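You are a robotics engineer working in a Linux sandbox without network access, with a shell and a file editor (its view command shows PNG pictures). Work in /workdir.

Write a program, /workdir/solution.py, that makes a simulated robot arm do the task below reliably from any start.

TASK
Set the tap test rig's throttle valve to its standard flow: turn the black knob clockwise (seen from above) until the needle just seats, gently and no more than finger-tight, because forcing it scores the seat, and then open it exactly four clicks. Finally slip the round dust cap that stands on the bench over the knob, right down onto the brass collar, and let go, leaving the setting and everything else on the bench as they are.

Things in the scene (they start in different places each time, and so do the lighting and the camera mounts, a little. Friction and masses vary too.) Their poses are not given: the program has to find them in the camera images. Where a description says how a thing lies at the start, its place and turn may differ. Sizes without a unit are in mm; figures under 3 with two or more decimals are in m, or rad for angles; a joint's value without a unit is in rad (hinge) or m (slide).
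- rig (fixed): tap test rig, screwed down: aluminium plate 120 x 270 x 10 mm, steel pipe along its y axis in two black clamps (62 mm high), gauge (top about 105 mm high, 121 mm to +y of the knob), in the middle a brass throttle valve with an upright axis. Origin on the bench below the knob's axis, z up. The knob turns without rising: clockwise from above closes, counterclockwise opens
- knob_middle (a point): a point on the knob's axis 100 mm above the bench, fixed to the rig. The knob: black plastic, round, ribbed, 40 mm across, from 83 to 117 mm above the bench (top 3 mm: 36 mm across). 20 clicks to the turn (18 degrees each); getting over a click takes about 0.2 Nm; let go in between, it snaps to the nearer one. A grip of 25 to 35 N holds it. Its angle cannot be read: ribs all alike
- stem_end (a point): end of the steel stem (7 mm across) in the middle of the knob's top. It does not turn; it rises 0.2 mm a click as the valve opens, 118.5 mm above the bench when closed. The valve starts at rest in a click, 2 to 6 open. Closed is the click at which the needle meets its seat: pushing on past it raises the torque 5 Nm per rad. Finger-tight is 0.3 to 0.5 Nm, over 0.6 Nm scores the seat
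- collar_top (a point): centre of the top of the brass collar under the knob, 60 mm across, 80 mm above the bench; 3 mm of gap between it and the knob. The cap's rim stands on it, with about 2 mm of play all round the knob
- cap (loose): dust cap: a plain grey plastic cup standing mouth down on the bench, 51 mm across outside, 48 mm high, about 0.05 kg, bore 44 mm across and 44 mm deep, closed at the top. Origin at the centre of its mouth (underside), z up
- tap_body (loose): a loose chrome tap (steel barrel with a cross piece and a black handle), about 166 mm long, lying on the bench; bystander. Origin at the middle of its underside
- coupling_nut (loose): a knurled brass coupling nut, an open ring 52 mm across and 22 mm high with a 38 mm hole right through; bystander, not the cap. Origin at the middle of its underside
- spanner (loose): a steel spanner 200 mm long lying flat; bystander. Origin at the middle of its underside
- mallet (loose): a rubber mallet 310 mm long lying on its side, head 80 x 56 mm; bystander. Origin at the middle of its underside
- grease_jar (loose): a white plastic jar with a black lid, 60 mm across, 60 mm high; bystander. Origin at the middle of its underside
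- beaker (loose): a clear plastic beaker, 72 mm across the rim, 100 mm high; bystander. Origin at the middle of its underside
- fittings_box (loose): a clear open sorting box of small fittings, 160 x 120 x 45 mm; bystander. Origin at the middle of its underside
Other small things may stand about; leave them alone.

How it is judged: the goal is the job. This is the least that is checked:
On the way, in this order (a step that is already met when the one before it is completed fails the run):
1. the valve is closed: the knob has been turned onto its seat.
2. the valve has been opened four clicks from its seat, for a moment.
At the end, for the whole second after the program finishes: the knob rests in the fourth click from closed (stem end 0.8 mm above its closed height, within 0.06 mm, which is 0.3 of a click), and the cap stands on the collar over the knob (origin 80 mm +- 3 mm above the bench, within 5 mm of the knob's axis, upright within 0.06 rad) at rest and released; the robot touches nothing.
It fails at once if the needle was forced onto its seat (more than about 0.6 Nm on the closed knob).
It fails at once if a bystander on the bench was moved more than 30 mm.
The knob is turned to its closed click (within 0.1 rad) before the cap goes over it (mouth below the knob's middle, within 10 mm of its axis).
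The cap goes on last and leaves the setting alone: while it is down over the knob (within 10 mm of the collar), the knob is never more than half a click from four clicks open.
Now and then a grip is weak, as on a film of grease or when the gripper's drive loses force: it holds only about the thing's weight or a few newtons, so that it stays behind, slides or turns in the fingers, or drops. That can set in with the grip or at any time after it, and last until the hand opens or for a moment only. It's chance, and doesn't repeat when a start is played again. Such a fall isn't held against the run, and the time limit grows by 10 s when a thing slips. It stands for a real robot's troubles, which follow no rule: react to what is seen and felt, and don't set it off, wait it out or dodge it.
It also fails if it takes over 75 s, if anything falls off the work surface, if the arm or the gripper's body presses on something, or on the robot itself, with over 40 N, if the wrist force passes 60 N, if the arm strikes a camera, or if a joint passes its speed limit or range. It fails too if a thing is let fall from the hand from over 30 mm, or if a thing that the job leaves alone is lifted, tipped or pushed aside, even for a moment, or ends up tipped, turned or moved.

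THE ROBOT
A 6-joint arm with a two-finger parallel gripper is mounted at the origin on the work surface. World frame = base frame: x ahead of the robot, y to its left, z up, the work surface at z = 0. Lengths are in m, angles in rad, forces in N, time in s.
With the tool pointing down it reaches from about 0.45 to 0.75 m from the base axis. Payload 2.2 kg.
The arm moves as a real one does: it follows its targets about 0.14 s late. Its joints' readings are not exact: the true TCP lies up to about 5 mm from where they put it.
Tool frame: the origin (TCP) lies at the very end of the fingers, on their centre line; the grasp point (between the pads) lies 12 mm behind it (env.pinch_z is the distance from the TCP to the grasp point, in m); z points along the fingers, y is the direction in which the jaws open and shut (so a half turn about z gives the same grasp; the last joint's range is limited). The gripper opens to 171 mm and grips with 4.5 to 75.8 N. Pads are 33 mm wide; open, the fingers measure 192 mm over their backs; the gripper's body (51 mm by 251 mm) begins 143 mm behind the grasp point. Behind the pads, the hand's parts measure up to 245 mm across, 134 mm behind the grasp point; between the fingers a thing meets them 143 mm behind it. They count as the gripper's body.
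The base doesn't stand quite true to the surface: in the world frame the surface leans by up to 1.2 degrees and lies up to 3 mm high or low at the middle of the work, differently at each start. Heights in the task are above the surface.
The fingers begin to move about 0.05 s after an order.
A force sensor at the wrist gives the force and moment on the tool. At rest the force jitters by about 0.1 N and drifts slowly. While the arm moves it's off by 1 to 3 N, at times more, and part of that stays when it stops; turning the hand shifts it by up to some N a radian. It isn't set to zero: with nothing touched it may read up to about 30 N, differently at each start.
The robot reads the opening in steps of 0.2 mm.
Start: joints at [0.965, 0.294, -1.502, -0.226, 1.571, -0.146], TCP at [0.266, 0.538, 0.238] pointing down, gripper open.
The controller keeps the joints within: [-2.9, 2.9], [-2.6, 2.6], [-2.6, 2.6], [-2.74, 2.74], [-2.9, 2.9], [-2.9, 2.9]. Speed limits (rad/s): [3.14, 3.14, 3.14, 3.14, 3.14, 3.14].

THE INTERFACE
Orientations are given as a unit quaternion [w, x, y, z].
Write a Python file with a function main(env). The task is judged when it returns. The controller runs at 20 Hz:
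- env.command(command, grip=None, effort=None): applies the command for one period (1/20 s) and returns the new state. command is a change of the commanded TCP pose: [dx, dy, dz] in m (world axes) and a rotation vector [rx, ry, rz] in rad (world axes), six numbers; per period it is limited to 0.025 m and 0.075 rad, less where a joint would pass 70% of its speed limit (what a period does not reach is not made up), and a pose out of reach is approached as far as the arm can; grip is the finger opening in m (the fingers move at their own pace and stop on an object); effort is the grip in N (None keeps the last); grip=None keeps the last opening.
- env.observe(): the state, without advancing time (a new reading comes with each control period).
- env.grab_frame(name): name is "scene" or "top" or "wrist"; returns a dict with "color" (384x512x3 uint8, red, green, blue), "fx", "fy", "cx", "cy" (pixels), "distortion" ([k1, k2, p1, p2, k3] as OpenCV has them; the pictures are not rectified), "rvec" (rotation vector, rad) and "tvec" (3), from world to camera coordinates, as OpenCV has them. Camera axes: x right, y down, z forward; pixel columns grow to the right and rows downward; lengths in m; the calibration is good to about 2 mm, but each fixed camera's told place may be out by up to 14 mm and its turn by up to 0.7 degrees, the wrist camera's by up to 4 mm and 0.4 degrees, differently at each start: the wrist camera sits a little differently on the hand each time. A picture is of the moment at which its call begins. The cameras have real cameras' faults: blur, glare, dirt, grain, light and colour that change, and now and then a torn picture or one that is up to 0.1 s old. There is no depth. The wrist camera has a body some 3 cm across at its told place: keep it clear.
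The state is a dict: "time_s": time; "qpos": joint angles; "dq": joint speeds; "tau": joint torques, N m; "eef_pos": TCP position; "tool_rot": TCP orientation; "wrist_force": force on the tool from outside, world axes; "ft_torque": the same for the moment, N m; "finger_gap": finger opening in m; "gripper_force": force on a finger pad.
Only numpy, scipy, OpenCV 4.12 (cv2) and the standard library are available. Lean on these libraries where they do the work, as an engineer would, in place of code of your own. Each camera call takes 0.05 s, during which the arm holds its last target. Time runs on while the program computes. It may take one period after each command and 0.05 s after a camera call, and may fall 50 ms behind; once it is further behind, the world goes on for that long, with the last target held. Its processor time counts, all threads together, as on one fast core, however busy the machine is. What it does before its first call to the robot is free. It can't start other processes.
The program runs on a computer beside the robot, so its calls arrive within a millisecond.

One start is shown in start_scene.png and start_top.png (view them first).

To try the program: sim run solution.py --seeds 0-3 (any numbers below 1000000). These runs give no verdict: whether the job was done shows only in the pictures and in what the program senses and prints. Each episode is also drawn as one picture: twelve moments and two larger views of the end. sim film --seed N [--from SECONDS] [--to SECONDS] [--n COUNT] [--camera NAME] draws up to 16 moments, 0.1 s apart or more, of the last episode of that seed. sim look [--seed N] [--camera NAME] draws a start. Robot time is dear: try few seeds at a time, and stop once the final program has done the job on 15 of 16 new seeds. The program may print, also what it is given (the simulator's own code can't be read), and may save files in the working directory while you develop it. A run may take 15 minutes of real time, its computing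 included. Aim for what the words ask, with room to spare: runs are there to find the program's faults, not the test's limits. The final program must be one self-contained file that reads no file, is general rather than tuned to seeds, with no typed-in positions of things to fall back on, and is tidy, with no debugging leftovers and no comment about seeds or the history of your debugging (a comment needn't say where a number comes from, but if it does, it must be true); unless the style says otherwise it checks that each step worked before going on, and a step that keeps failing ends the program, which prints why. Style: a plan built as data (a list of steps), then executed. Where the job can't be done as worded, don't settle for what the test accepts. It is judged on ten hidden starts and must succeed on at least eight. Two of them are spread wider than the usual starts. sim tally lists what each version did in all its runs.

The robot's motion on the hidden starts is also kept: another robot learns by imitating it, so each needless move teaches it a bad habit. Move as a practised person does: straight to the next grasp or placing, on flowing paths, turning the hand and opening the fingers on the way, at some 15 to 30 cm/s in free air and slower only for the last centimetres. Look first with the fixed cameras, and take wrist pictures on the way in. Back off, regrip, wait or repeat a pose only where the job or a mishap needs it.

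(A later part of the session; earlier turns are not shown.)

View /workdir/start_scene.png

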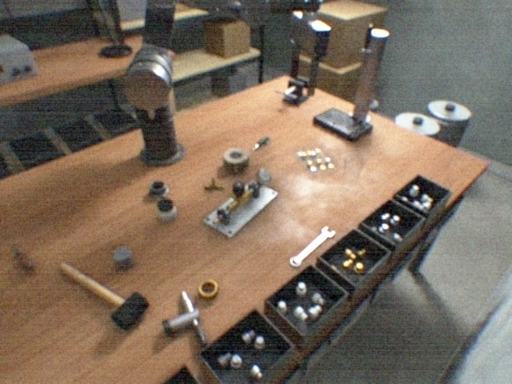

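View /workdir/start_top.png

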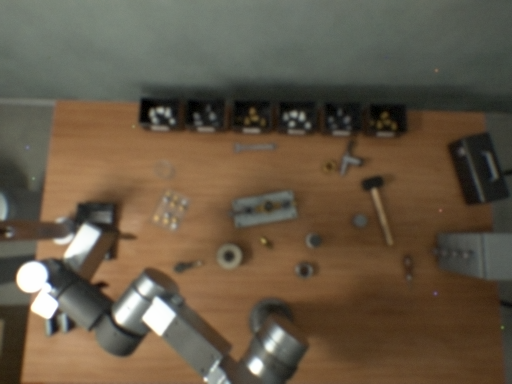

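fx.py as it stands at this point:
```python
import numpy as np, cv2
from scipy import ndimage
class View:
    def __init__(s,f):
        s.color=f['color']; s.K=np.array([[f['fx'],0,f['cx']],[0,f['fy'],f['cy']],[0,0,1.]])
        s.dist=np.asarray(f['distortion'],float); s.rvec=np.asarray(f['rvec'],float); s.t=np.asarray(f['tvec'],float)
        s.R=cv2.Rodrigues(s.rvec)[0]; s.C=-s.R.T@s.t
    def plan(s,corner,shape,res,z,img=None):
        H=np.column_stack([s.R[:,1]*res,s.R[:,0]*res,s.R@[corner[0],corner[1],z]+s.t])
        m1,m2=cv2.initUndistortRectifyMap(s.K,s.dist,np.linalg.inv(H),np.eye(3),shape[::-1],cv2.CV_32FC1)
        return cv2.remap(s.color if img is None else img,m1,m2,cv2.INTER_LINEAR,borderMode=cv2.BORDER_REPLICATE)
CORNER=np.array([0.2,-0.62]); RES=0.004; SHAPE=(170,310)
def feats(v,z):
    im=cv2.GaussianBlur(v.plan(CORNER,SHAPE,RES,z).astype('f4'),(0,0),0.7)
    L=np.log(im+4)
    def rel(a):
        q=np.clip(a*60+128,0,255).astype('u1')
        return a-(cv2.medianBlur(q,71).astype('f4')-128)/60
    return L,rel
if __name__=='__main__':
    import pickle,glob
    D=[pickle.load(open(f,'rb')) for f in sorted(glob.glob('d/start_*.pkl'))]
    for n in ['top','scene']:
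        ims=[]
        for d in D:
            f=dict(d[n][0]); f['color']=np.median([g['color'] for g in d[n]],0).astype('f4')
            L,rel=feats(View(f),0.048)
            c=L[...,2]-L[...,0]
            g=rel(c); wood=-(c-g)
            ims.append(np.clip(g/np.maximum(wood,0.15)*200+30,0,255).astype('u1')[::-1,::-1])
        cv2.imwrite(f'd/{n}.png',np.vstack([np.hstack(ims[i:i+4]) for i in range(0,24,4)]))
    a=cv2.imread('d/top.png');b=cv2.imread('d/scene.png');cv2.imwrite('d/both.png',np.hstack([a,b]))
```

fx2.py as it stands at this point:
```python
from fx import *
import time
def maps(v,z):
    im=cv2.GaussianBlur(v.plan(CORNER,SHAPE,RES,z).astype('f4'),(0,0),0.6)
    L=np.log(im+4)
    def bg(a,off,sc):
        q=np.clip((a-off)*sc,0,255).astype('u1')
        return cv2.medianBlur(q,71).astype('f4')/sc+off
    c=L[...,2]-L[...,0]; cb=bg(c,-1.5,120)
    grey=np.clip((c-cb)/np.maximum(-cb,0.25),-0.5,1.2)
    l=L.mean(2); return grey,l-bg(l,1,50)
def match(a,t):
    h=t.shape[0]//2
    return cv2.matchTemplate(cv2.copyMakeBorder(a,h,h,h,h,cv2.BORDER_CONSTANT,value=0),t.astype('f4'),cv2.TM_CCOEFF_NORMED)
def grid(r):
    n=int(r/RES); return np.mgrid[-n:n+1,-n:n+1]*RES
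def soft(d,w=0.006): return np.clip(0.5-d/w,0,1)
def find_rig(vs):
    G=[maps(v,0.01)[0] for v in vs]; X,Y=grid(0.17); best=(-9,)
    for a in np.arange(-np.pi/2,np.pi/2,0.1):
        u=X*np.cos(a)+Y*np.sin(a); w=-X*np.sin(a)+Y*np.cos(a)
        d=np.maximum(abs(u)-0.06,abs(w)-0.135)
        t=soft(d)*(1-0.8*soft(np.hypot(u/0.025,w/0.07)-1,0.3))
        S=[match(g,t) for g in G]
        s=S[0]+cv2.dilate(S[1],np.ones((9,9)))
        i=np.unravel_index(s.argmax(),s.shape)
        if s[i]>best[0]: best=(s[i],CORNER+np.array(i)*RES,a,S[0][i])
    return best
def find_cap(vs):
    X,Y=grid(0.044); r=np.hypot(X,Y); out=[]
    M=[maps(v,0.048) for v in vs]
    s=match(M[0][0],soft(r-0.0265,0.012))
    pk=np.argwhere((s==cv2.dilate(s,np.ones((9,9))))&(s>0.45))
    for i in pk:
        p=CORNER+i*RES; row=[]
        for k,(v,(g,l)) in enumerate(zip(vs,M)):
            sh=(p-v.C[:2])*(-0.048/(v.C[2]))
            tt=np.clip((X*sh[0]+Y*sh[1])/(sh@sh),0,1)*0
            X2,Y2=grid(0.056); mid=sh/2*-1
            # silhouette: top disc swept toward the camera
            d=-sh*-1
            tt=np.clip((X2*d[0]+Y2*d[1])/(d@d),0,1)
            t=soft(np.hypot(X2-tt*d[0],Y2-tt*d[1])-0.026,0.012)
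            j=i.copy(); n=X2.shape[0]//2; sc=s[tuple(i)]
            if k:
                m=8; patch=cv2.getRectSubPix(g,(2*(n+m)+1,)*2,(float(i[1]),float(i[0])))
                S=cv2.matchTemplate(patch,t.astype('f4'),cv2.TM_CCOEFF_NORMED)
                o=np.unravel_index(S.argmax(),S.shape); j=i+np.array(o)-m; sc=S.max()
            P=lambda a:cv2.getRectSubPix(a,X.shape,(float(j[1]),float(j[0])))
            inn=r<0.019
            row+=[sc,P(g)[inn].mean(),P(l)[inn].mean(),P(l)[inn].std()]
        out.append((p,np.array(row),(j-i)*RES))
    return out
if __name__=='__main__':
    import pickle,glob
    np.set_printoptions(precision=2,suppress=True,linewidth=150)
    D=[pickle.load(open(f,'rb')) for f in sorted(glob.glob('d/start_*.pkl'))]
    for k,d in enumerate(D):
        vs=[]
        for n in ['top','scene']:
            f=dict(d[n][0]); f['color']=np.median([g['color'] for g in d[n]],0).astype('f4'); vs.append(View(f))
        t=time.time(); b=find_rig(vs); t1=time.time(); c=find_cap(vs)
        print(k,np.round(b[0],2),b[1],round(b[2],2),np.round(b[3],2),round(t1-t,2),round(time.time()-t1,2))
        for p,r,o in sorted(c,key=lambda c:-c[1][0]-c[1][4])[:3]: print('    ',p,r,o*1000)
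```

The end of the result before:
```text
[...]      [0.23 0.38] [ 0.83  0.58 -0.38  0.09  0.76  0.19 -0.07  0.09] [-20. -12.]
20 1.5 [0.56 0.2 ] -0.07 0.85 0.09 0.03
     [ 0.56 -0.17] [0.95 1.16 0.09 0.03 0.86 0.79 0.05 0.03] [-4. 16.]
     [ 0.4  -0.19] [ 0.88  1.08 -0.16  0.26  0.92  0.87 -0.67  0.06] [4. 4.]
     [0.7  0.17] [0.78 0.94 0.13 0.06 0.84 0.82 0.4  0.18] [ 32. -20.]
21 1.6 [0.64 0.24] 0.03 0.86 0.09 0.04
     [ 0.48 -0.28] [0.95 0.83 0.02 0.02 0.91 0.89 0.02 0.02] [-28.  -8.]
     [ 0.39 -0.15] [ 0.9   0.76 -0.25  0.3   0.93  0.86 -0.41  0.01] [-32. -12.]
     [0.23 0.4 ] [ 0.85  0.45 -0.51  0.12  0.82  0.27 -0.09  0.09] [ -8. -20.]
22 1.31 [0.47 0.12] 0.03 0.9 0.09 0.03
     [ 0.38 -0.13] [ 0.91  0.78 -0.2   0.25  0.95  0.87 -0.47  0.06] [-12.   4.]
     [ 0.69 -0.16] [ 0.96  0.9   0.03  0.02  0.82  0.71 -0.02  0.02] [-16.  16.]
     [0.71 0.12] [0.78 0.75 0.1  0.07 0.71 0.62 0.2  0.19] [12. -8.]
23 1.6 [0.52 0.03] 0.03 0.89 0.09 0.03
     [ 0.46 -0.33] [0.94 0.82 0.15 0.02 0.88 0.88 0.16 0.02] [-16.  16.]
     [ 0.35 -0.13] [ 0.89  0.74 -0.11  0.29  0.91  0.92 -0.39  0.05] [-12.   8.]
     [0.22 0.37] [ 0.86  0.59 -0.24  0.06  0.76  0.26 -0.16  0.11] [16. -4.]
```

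```bash
cd /workdir; python3 - <<'E'
a=open('fx.py').read().split("def feats")[0]; b=open('fx2.py').read().split("if __name__")[0].replace("from fx import *","")
open('lib.txt','w').write(a+b+'''
import pickle
from scipy.spatial.transform import Rotation as Rot
def down(yaw): return Rot.from_euler('z',yaw)*Rot.from_euler('x',np.pi)
class Arm:
    def __init__(s,env):
        s.env=env; s.s=env.observe(); s.p=np.array(s.s['eef_pos']); s.R=Rot.from_quat(s.s['tool_rot'],scalar_first=True); s.log=[]; s.pics=[]; s.tag=''
    def step(s,p,R,grip=None,effort=None):
        d=p-s.p; r=(R*s.R.inv()).as_rotvec()
        d=d*min(1,0.024/max(np.linalg.norm(d),1e-9)); r=r*min(1,0.07/max(np.linalg.norm(r),1e-9))
        s.s=s.env.command(np.r_[d,r],grip,effort); s.p=s.p+d; s.R=Rot.from_rotvec(r)*s.R
        s.log.append(dict(s.s,cp=s.p,cq=s.R.as_quat(),tag=s.tag))
    def pic(s):
        st=s.env.observe(); f=s.env.grab_frame('wrist'); s.pics.append((f,st,s.tag)); return f
    def move(s,p,R,T,grip=None,every=0):
        p0,R0=s.p,s.R; n=int(T*20); r=(R*R0.inv()).as_rotvec()
        for i in range(1,n+1):
            u=i/n; u=u*u*(3-2*u); s.step(p0+(p-p0)*u,Rot.from_rotvec(r*u)*R0,grip)
            if every and i%every==0: s.pic()
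    def wait(s,n,grip=None,effort=None):
        for i in range(n): s.step(s.p,s.R,grip,effort)
def look(env):
    vs=[]
    for n in ['top','scene']:
        F=[env.grab_frame(n) for i in range(3)]
        f=dict(F[0]); f['color']=np.median([g['color'] for g in F],0).astype('f4'); vs.append(View(f))
    _,c,a,_=find_rig(vs)
    cs=find_cap(vs)
    cap=max(cs,key=lambda c:c[1][0]+.5*c[1][4]-2*c[1][3]-abs(c[1][2]-.1)-abs(c[1][6]-.1))
    return c,a,cap[0]+cap[2]/2
''')
E
cat lib.txt > e1.py; cat >> e1.py <<'E'
def main(env):
    c,a,cap=look(env); k=c-0.02*np.array([-np.sin(a),np.cos(a)]); print(c,a,cap)
    A=Arm(env); A.tag='knob'
    A.move(np.r_[k,0.22],down(1.11),2.2,0.09,every=6); A.wait(6);A.pic()
    A.move(np.r_[k,0.145],down(1.11),1.0,every=5); A.wait(8);A.pic()
    A.tag='turn';A.move(np.r_[k,0.145],down(0),1.5,every=10); A.wait(8);A.pic()
    A.tag='cap'
    A.move(np.r_[cap,0.17],down(0.5),2.,0.09,every=6); A.wait(6);A.pic()
    A.move(np.r_[cap,0.08],down(0.5),1.0,every=5); A.wait(8);A.pic()
    pickle.dump((A.log,A.pics,c,a,cap),open('d/e1_%d.pkl'%time.time_ns(),'wb'))
E
sim run e1.py --seeds 0-3
cat > v1.py <<'E'
import pickle,glob,cv2,numpy as np
ims=[]
for f in sorted(glob.glob('d/e1_*.pkl')):
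    log,pics,c,a,cap=pickle.load(open(f,'rb'))
    ims.append(np.hstack([pics[i][0]['color'][...,::-1] for i in (5,7,12,-1)]))
cv2.imwrite('d/v.png',np.vstack(ims))
E
python3 v1.py
```

View /workdir/d/v.png

```text
seed 0: ran (12.65 s, 0.1 s of it while the program computed)
  peaks (forces smoothed over 0.04 s; joint_speed as a share of its limit): {'wrist_N': 3.75, 'joint_speed': 0.36}
  printed:
    [0.592 0.196] 0.12920367320510495 [ 0.374 -0.25 ]
seed 1: ran (12.65 s, 0.1 s of it while the program computed)
  peaks (forces smoothed over 0.04 s; joint_speed as a share of its limit): {'wrist_N': 2.92, 'joint_speed': 0.35}
  printed:
    [0.54 0.26] 0.32920367320510513 [ 0.452 -0.104]
seed 2: ran (12.63 s, 0.08 s of it while the program computed)
  peaks (forces smoothed over 0.04 s; joint_speed as a share of its limit): {'wrist_N': 3.47, 'joint_speed': 0.35}
  printed:
    [0.472 0.104] 0.22920367320510504 [ 0.524 -0.112]
seed 3: ran (12.64 s, 0.09 s of it while the program computed)
  peaks (forces smoothed over 0.04 s; joint_speed as a share of its limit): {'wrist_N': 3.65, 'joint_speed': 0.35}
  printed:
    [0.484 0.076] 0.029203673205104863 [ 0.602 -0.336]
seed 0 drawn, picture: /workdir/pics/film_28_0.png
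seed 1 drawn, picture: /workdir/pics/film_28_1.png
seed 2 drawn, picture: /workdir/pics/film_28_2.png
seed 3 drawn, picture: /workdir/pics/film_28_3.png
4 run
```

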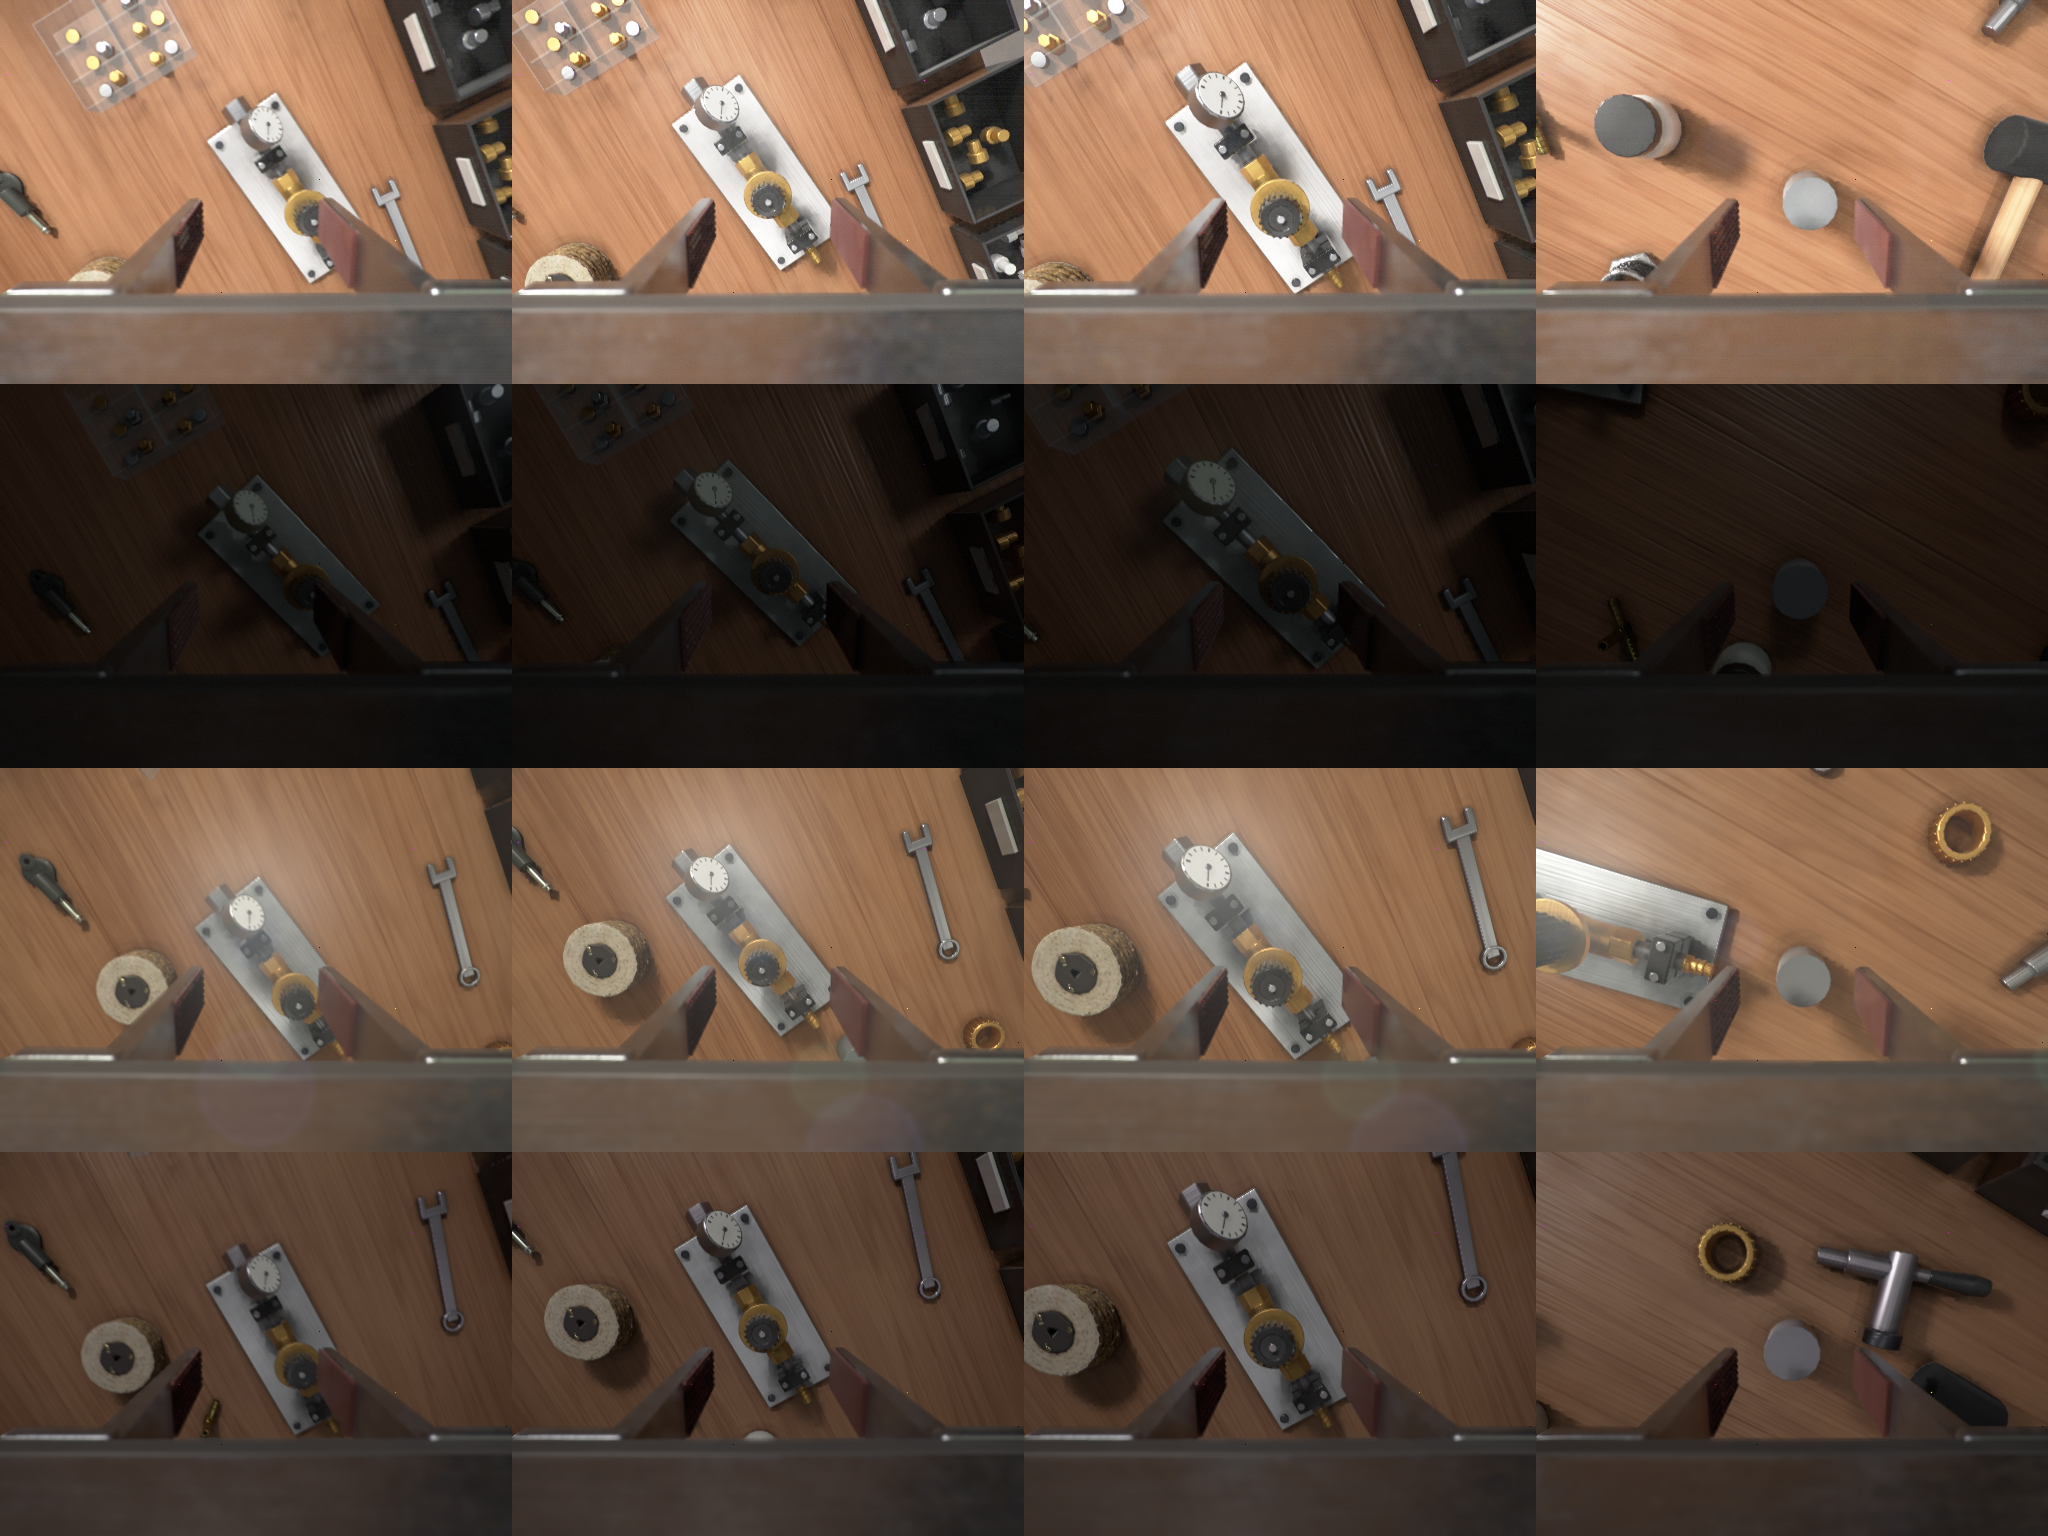

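```bash
cd /workdir; cat > v1.py <<'E'
import pickle,glob,cv2,numpy as np
from fx import View
from scipy.spatial.transform import Rotation as Rot
np.set_printoptions(precision=4,suppress=True,linewidth=170)
ims=[]
for f in sorted(glob.glob('d/e1_*.pkl')):
    log,pics,c,a,cap=pickle.load(open(f,'rb'))
    k=c-0.02*np.array([-np.sin(a),np.cos(a)])
    row=[]
    for i,p,z in ((7,k,.117),(12,k,.117),(16,k,.117),(-6,cap,.048),(-1,cap,.048)):
        im=View(pics[i][0]).plan(p-0.05,(400,400),0.00025,z)[::-1,::-1,::-1].astype('f4')
        row.append(np.clip(im*200/np.percentile(im,95),0,255).astype('u1'))
    ims.append(np.hstack(row))
    for fr,st,tag in pics[::4]:
        v=View(fr); R=Rot.from_quat(st['tool_rot'],scalar_first=True)
        print(tag,R.inv().apply(v.C-st['eef_pos']),(Rot.from_matrix(v.R)*R).as_rotvec())
    print()
cv2.imwrite('d/v.png',np.vstack(ims))
for l in log[::4]:
    R=Rot.from_quat(l['tool_rot'],scalar_first=True)
    print(round(l['time_s'],2),(l['eef_pos']-l['cp'])*1000,(R*Rot.from_quat(l['cq']).inv()).as_rotvec(),l['wrist_force'].round(1),l['ft_torque'].round(3),round(l['finger_gap'],4))
E
python3 v1.py; python3 -c "import matplotlib"
```

View /workdir/d/v.png

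```text
knob [ 0.0684 -0.0034 -0.2393] [ 0.1476  0.1474 -1.5664]
knob [ 0.0684 -0.0034 -0.2393] [ 0.1476  0.1474 -1.5664]
knob [ 0.0684 -0.0034 -0.2393] [ 0.1476  0.1474 -1.5664]
knob [ 0.0684 -0.0034 -0.2393] [ 0.1476  0.1473 -1.5664]
turn [ 0.0684 -0.0034 -0.2393] [ 0.1476  0.1474 -1.5664]
cap [ 0.0684 -0.0034 -0.2393] [ 0.1476  0.1474 -1.5664]
cap [ 0.0684 -0.0034 -0.2393] [ 0.1476  0.1473 -1.5664]
cap [ 0.0684 -0.0034 -0.2393] [ 0.1476  0.1473 -1.5664]

knob [ 0.0684 -0.0034 -0.2393] [ 0.1476  0.1474 -1.5664]
knob [ 0.0684 -0.0034 -0.2393] [ 0.1476  0.1474 -1.5664]
knob [ 0.0684 -0.0034 -0.2393] [ 0.1476  0.1473 -1.5664]
knob [ 0.0684 -0.0034 -0.2393] [ 0.1476  0.1474 -1.5664]
turn [ 0.0684 -0.0034 -0.2393] [ 0.1476  0.1473 -1.5664]
cap [ 0.0684 -0.0034 -0.2393] [ 0.1476  0.1474 -1.5664]
cap [ 0.0684 -0.0034 -0.2393] [ 0.1476  0.1474 -1.5664]
cap [ 0.0684 -0.0034 -0.2393] [ 0.1476  0.1473 -1.5664]

knob [ 0.0684 -0.0034 -0.2393] [ 0.1476  0.1474 -1.5664]
knob [ 0.0684 -0.0034 -0.2393] [ 0.1476  0.1473 -1.5664]
knob [ 0.0684 -0.0034 -0.2393] [ 0.1476  0.1474 -1.5664]
knob [ 0.0684 -0.0034 -0.2393] [ 0.1476  0.1474 -1.5664]
turn [ 0.0684 -0.0034 -0.2393] [ 0.1476  0.1474 -1.5664]
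cap [ 0.0684 -0.0034 -0.2393] [ 0.1476  0.1474 -1.5664]
cap [ 0.0684 -0.0034 -0.2393] [ 0.1476  0.1474 -1.5664]
cap [ 0.0684 -0.0034 -0.2393] [ 0.1476  0.1474 -1.5664]

knob [ 0.0684 -0.0034 -0.2393] [ 0.1476  0.1473 -1.5664]
knob [ 0.0684 -0.0034 -0.2393] [ 0.1476  0.1473 -1.5664]
knob [ 0.0684 -0.0034 -0.2393] [ 0.1476  0.1474 -1.5664]
knob [ 0.0684 -0.0034 -0.2393] [ 0.1476  0.1473 -1.5664]
turn [ 0.0684 -0.0034 -0.2393] [ 0.1476  0.1474 -1.5664]
cap [ 0.0684 -0.0034 -0.2393] [ 0.1476  0.1473 -1.5664]
cap [ 0.0684 -0.0034 -0.2393] [ 0.1476  0.1474 -1.5664]
cap [ 0.0684 -0.0034 -0.2393] [ 0.1476  0.1473 -1.5664]

0.44 [-0.3315  0.7178  0.0007] [-0.0001  0.      0.    ] [4.6 0.3 0.4] [ 0.007 -0.038 -0.021] 0.1715
0.64 [-5.1332 13.3264  1.5588] [ 0.0032 -0.0019  0.0015] [4.5 1.2 1. ] [ 0.103 -0.014 -0.022] 0.1514
0.89 [-9.455  23.8493  2.6284] [ 0.0052 -0.0029  0.0015] [3.2 3.5 0.1] [ 0.182  0.055 -0.038] 0.1199
1.14 [-8.5883 23.1542  2.9841] [ 0.0035 -0.0046 -0.0022] [ 6.4 -3.3 -0.9] [-0.354 -0.256 -0.026] 0.0916
1.34 [-16.3583  39.5652   3.4859] [ 0.0051 -0.0031  0.0015] [4.3 0.7 1.7] [ 0.078  0.012 -0.016] 0.0901
1.59 [-16.4478  40.5988   4.7332] [ 0.0073 -0.0053  0.0015] [ 2.9 -0.   2.5] [ 0.17   0.022 -0.019] 0.0901
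1.84 [-11.1807  29.314    4.327 ] [ 0.0033 -0.0076 -0.0037] [ 7.1 -7.6  0.3] [-0.53  -0.34  -0.045] 0.0901
2.04 [-16.651   41.1456   4.6795] [ 0.0057 -0.0065  0.0011] [ 2.1 -0.2  0.8] [ 0.038 -0.002 -0.045] 0.0901
2.29 [-13.1871  33.4361   5.1532] [ 0.0058 -0.0085  0.0002] [5.8 0.9 1.5] [ 0.085 -0.049 -0.031] 0.0901
2.54 [-7.3944 18.1632  3.4858] [ 0.0027 -0.0063 -0.0035] [ 5.1 -4.   0.7] [-0.383 -0.194 -0.044] 0.0901
2.74 [-6.712  16.7539  3.5127] [ 0.0039 -0.0063 -0.0007] [5.1 0.  0.6] [-0.032 -0.049 -0.014] 0.0901
2.99 [-0.5425  3.7465  1.493 ] [ 0.0045 -0.0033 -0.0003] [ 4.5 -0.3 -0.2] [-0.052 -0.054 -0.023] 0.0901
3.19 [0.6515 2.0063 1.449 ] [ 0.0046 -0.0035  0.0009] [ 4.4  0.1 -0.1] [-0.015 -0.058 -0.043] 0.0901
3.44 [1.4307 1.733  5.9968] [ 0.0045 -0.005   0.0007] [ 3.7 -0.1  0.5] [-0.009 -0.027 -0.02 ] 0.0901
3.69 [ 0.2819  1.5953 10.0274] [ 0.0047 -0.001   0.0003] [ 4.   0.3 -0.4] [-0.015  0.02  -0.048] 0.0901
3.94 [ 0.3774  1.532  10.2022] [ 0.0047 -0.001   0.0002] [ 4.1  0.7 -0.5] [-0.029 -0.043 -0.029] 0.0901
4.14 [ 1.8203  1.472  14.5116] [ 0.0045 -0.0054  0.0002] [ 5.1 -0.4 -0.5] [-0.026 -0.045 -0.017] 0.0901
4.39 [1.9051 1.3997 8.1369] [ 0.0044 -0.0055  0.0002] [ 4.6 -0.4  1. ] [-0.027 -0.094 -0.014] 0.0901
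4.64 [1.1099 1.4738 1.6303] [ 0.0046 -0.0035  0.0002] [4.  0.2 0.3] [-0.015 -0.059 -0.029] 0.0901
4.84 [1.1657 1.4912 1.619 ] [ 0.0045 -0.004   0.0002] [ 4.2  0.2 -0.1] [-0.031 -0.048 -0.023] 0.0901
5.09 [1.0357 1.4962 1.4883] [ 0.0045 -0.0038  0.0267] [ 4.3 -0.3  0.3] [-0.016 -0.053 -0.024] 0.0901
5.29 [0.9531 1.5078 1.3241] [ 0.0044 -0.0039  0.0815] [ 4.7 -0.2 -0.5] [-0.02  -0.024 -0.015] 0.0901
5.54 [0.9479 1.447  1.2125] [ 0.0042 -0.0044  0.0888] [ 5.1 -0.2 -0.8] [-0.003 -0.041 -0.035] 0.0901
5.74 [0.9543 1.3023 1.1549] [ 0.0033 -0.0049  0.1378] [4.2 0.6 0.7] [-0.012 -0.047 -0.01 ] 0.0901
5.94 [0.9396 1.2978 1.1185] [ 0.0022 -0.0052  0.1395] [4.8 0.7 0.2] [ 0.002 -0.043 -0.012] 0.0901
6.19 [0.9495 1.3011 1.1371] [ 0.0011 -0.0054  0.1063] [ 4.7 -0.9  0.5] [ 0.006 -0.057 -0.021] 0.0901
6.39 [0.9421 1.3004 1.1659] [ 0.0004 -0.0055  0.0752] [ 4.7  0.  -0.5] [-0.014 -0.035  0.   ] 0.0901
6.64 [0.9183 1.2831 1.1858] [-0.0002 -0.0055  0.0088] [ 4.4 -0.1  0.3] [-0.028 -0.045  0.014] 0.0901
6.84 [0.8652 1.4381 1.174 ] [-0.0005 -0.0054  0.0006] [ 4.4 -0.5  0.1] [ 0.001 -0.059  0.002] 0.0901
7.09 [0.6271 2.2517 1.1202] [-0.0007 -0.0054 -0.0007] [ 4.6 -0.6  0.2] [ 0.005 -0.056 -0.005] 0.0901
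7.29 [-2.9978 13.8213  0.1794] [-0.0005 -0.0053 -0.0123] [ 3.7 -0.  -0.4] [ 0.087 -0.005  0.011] 0.0901
7.54 [-5.7077 23.3318 -0.3512] [-0.0004 -0.0052 -0.0252] [ 4.9  0.6 -0.4] [0.129 0.001 0.013] 0.0901
7.79 [-5.3004 22.1374 -0.2043] [-0.0023 -0.0057 -0.0305] [ 4.4 -5.4  0.8] [-0.372 -0.147 -0.01 ] 0.0901
7.99 [-9.8195 37.6832 -1.3935] [ 0.0002 -0.0049 -0.0434] [3.2 0.2 0.8] [ 0.094 -0.041 -0.012] 0.0901
8.24 [-10.064   37.9498  -2.3622] [ 0.0023 -0.0032 -0.0427] [ 3.5  2.8 -0.4] [ 0.293 -0.026 -0.022] 0.0901
8.49 [-6.9362 25.5136 -1.8261] [ 0.     -0.0034 -0.0367] [ 6.1 -5.   0.6] [-0.444 -0.169 -0.016] 0.0901
8.69 [-9.33   34.3494 -2.7323] [ 0.0025 -0.0023 -0.0409] [4.9 0.1 0.8] [-0.064 -0.059 -0.005] 0.0901
8.94 [-7.1404 26.0535 -4.089 ] [ 0.0051  0.0001 -0.0291] [ 5.4  1.2 -0.7] [ 0.178 -0.067 -0.013] 0.0901
9.19 [-3.3132 10.8457 -3.4737] [ 0.004  -0.0003 -0.0155] [ 5.2 -2.4  0.8] [-0.232 -0.114 -0.024] 0.0901
9.39 [-1.2543  4.1494 -2.7836] [ 0.0043 -0.0002 -0.0049] [ 3.9 -1.7 -0.1] [-0.129 -0.048 -0.012] 0.0901
9.59 [ 0.6036  1.9951 -0.1864] [ 0.003  -0.0037  0.0001] [ 4.4 -0.5  0.7] [-0.015 -0.057 -0.02 ] 0.0901
9.84 [0.7956 1.6881 5.8966] [ 0.0022 -0.0046  0.0004] [ 4.3 -0.5  0.2] [ 0.001 -0.02  -0.021] 0.0901
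10.09 [ 0.2899  2.1232 12.0318] [ 0.0033 -0.0033  0.0005] [ 4.1  0.4 -1.4] [ 0.016  0.03  -0.018] 0.0901
10.34 [ 0.3216  2.0276 11.7878] [ 0.0035 -0.003   0.0004] [ 4.2 -0.7 -1.7] [-0.009 -0.054 -0.015] 0.0901
10.54 [ 2.0883  0.6765 17.9337] [-0.0005 -0.0084  0.0003] [ 4.6 -0.2  1.9] [-0.044 -0.071 -0.014] 0.0901
10.79 [1.7675 0.9474 9.576 ] [ 0.0003 -0.0074  0.0003] [ 4.1 -0.   0.5] [-0.047 -0.089 -0.018] 0.0901
11.04 [0.8695 1.5158 1.4089] [ 0.002  -0.0051  0.0003] [ 4.3 -0.2  0.2] [-0.027 -0.057 -0.005] 0.0901
11.24 [1.1412 1.3376 1.6487] [ 0.0014 -0.0059  0.0003] [ 4.2 -0.1  0.1] [-0.001 -0.03  -0.026] 0.0901
Traceback (most recent call last):
  File "<string>", line 1, in <module>
    import matplotlib
ModuleNotFoundError: No module named 'matplotlib'
```

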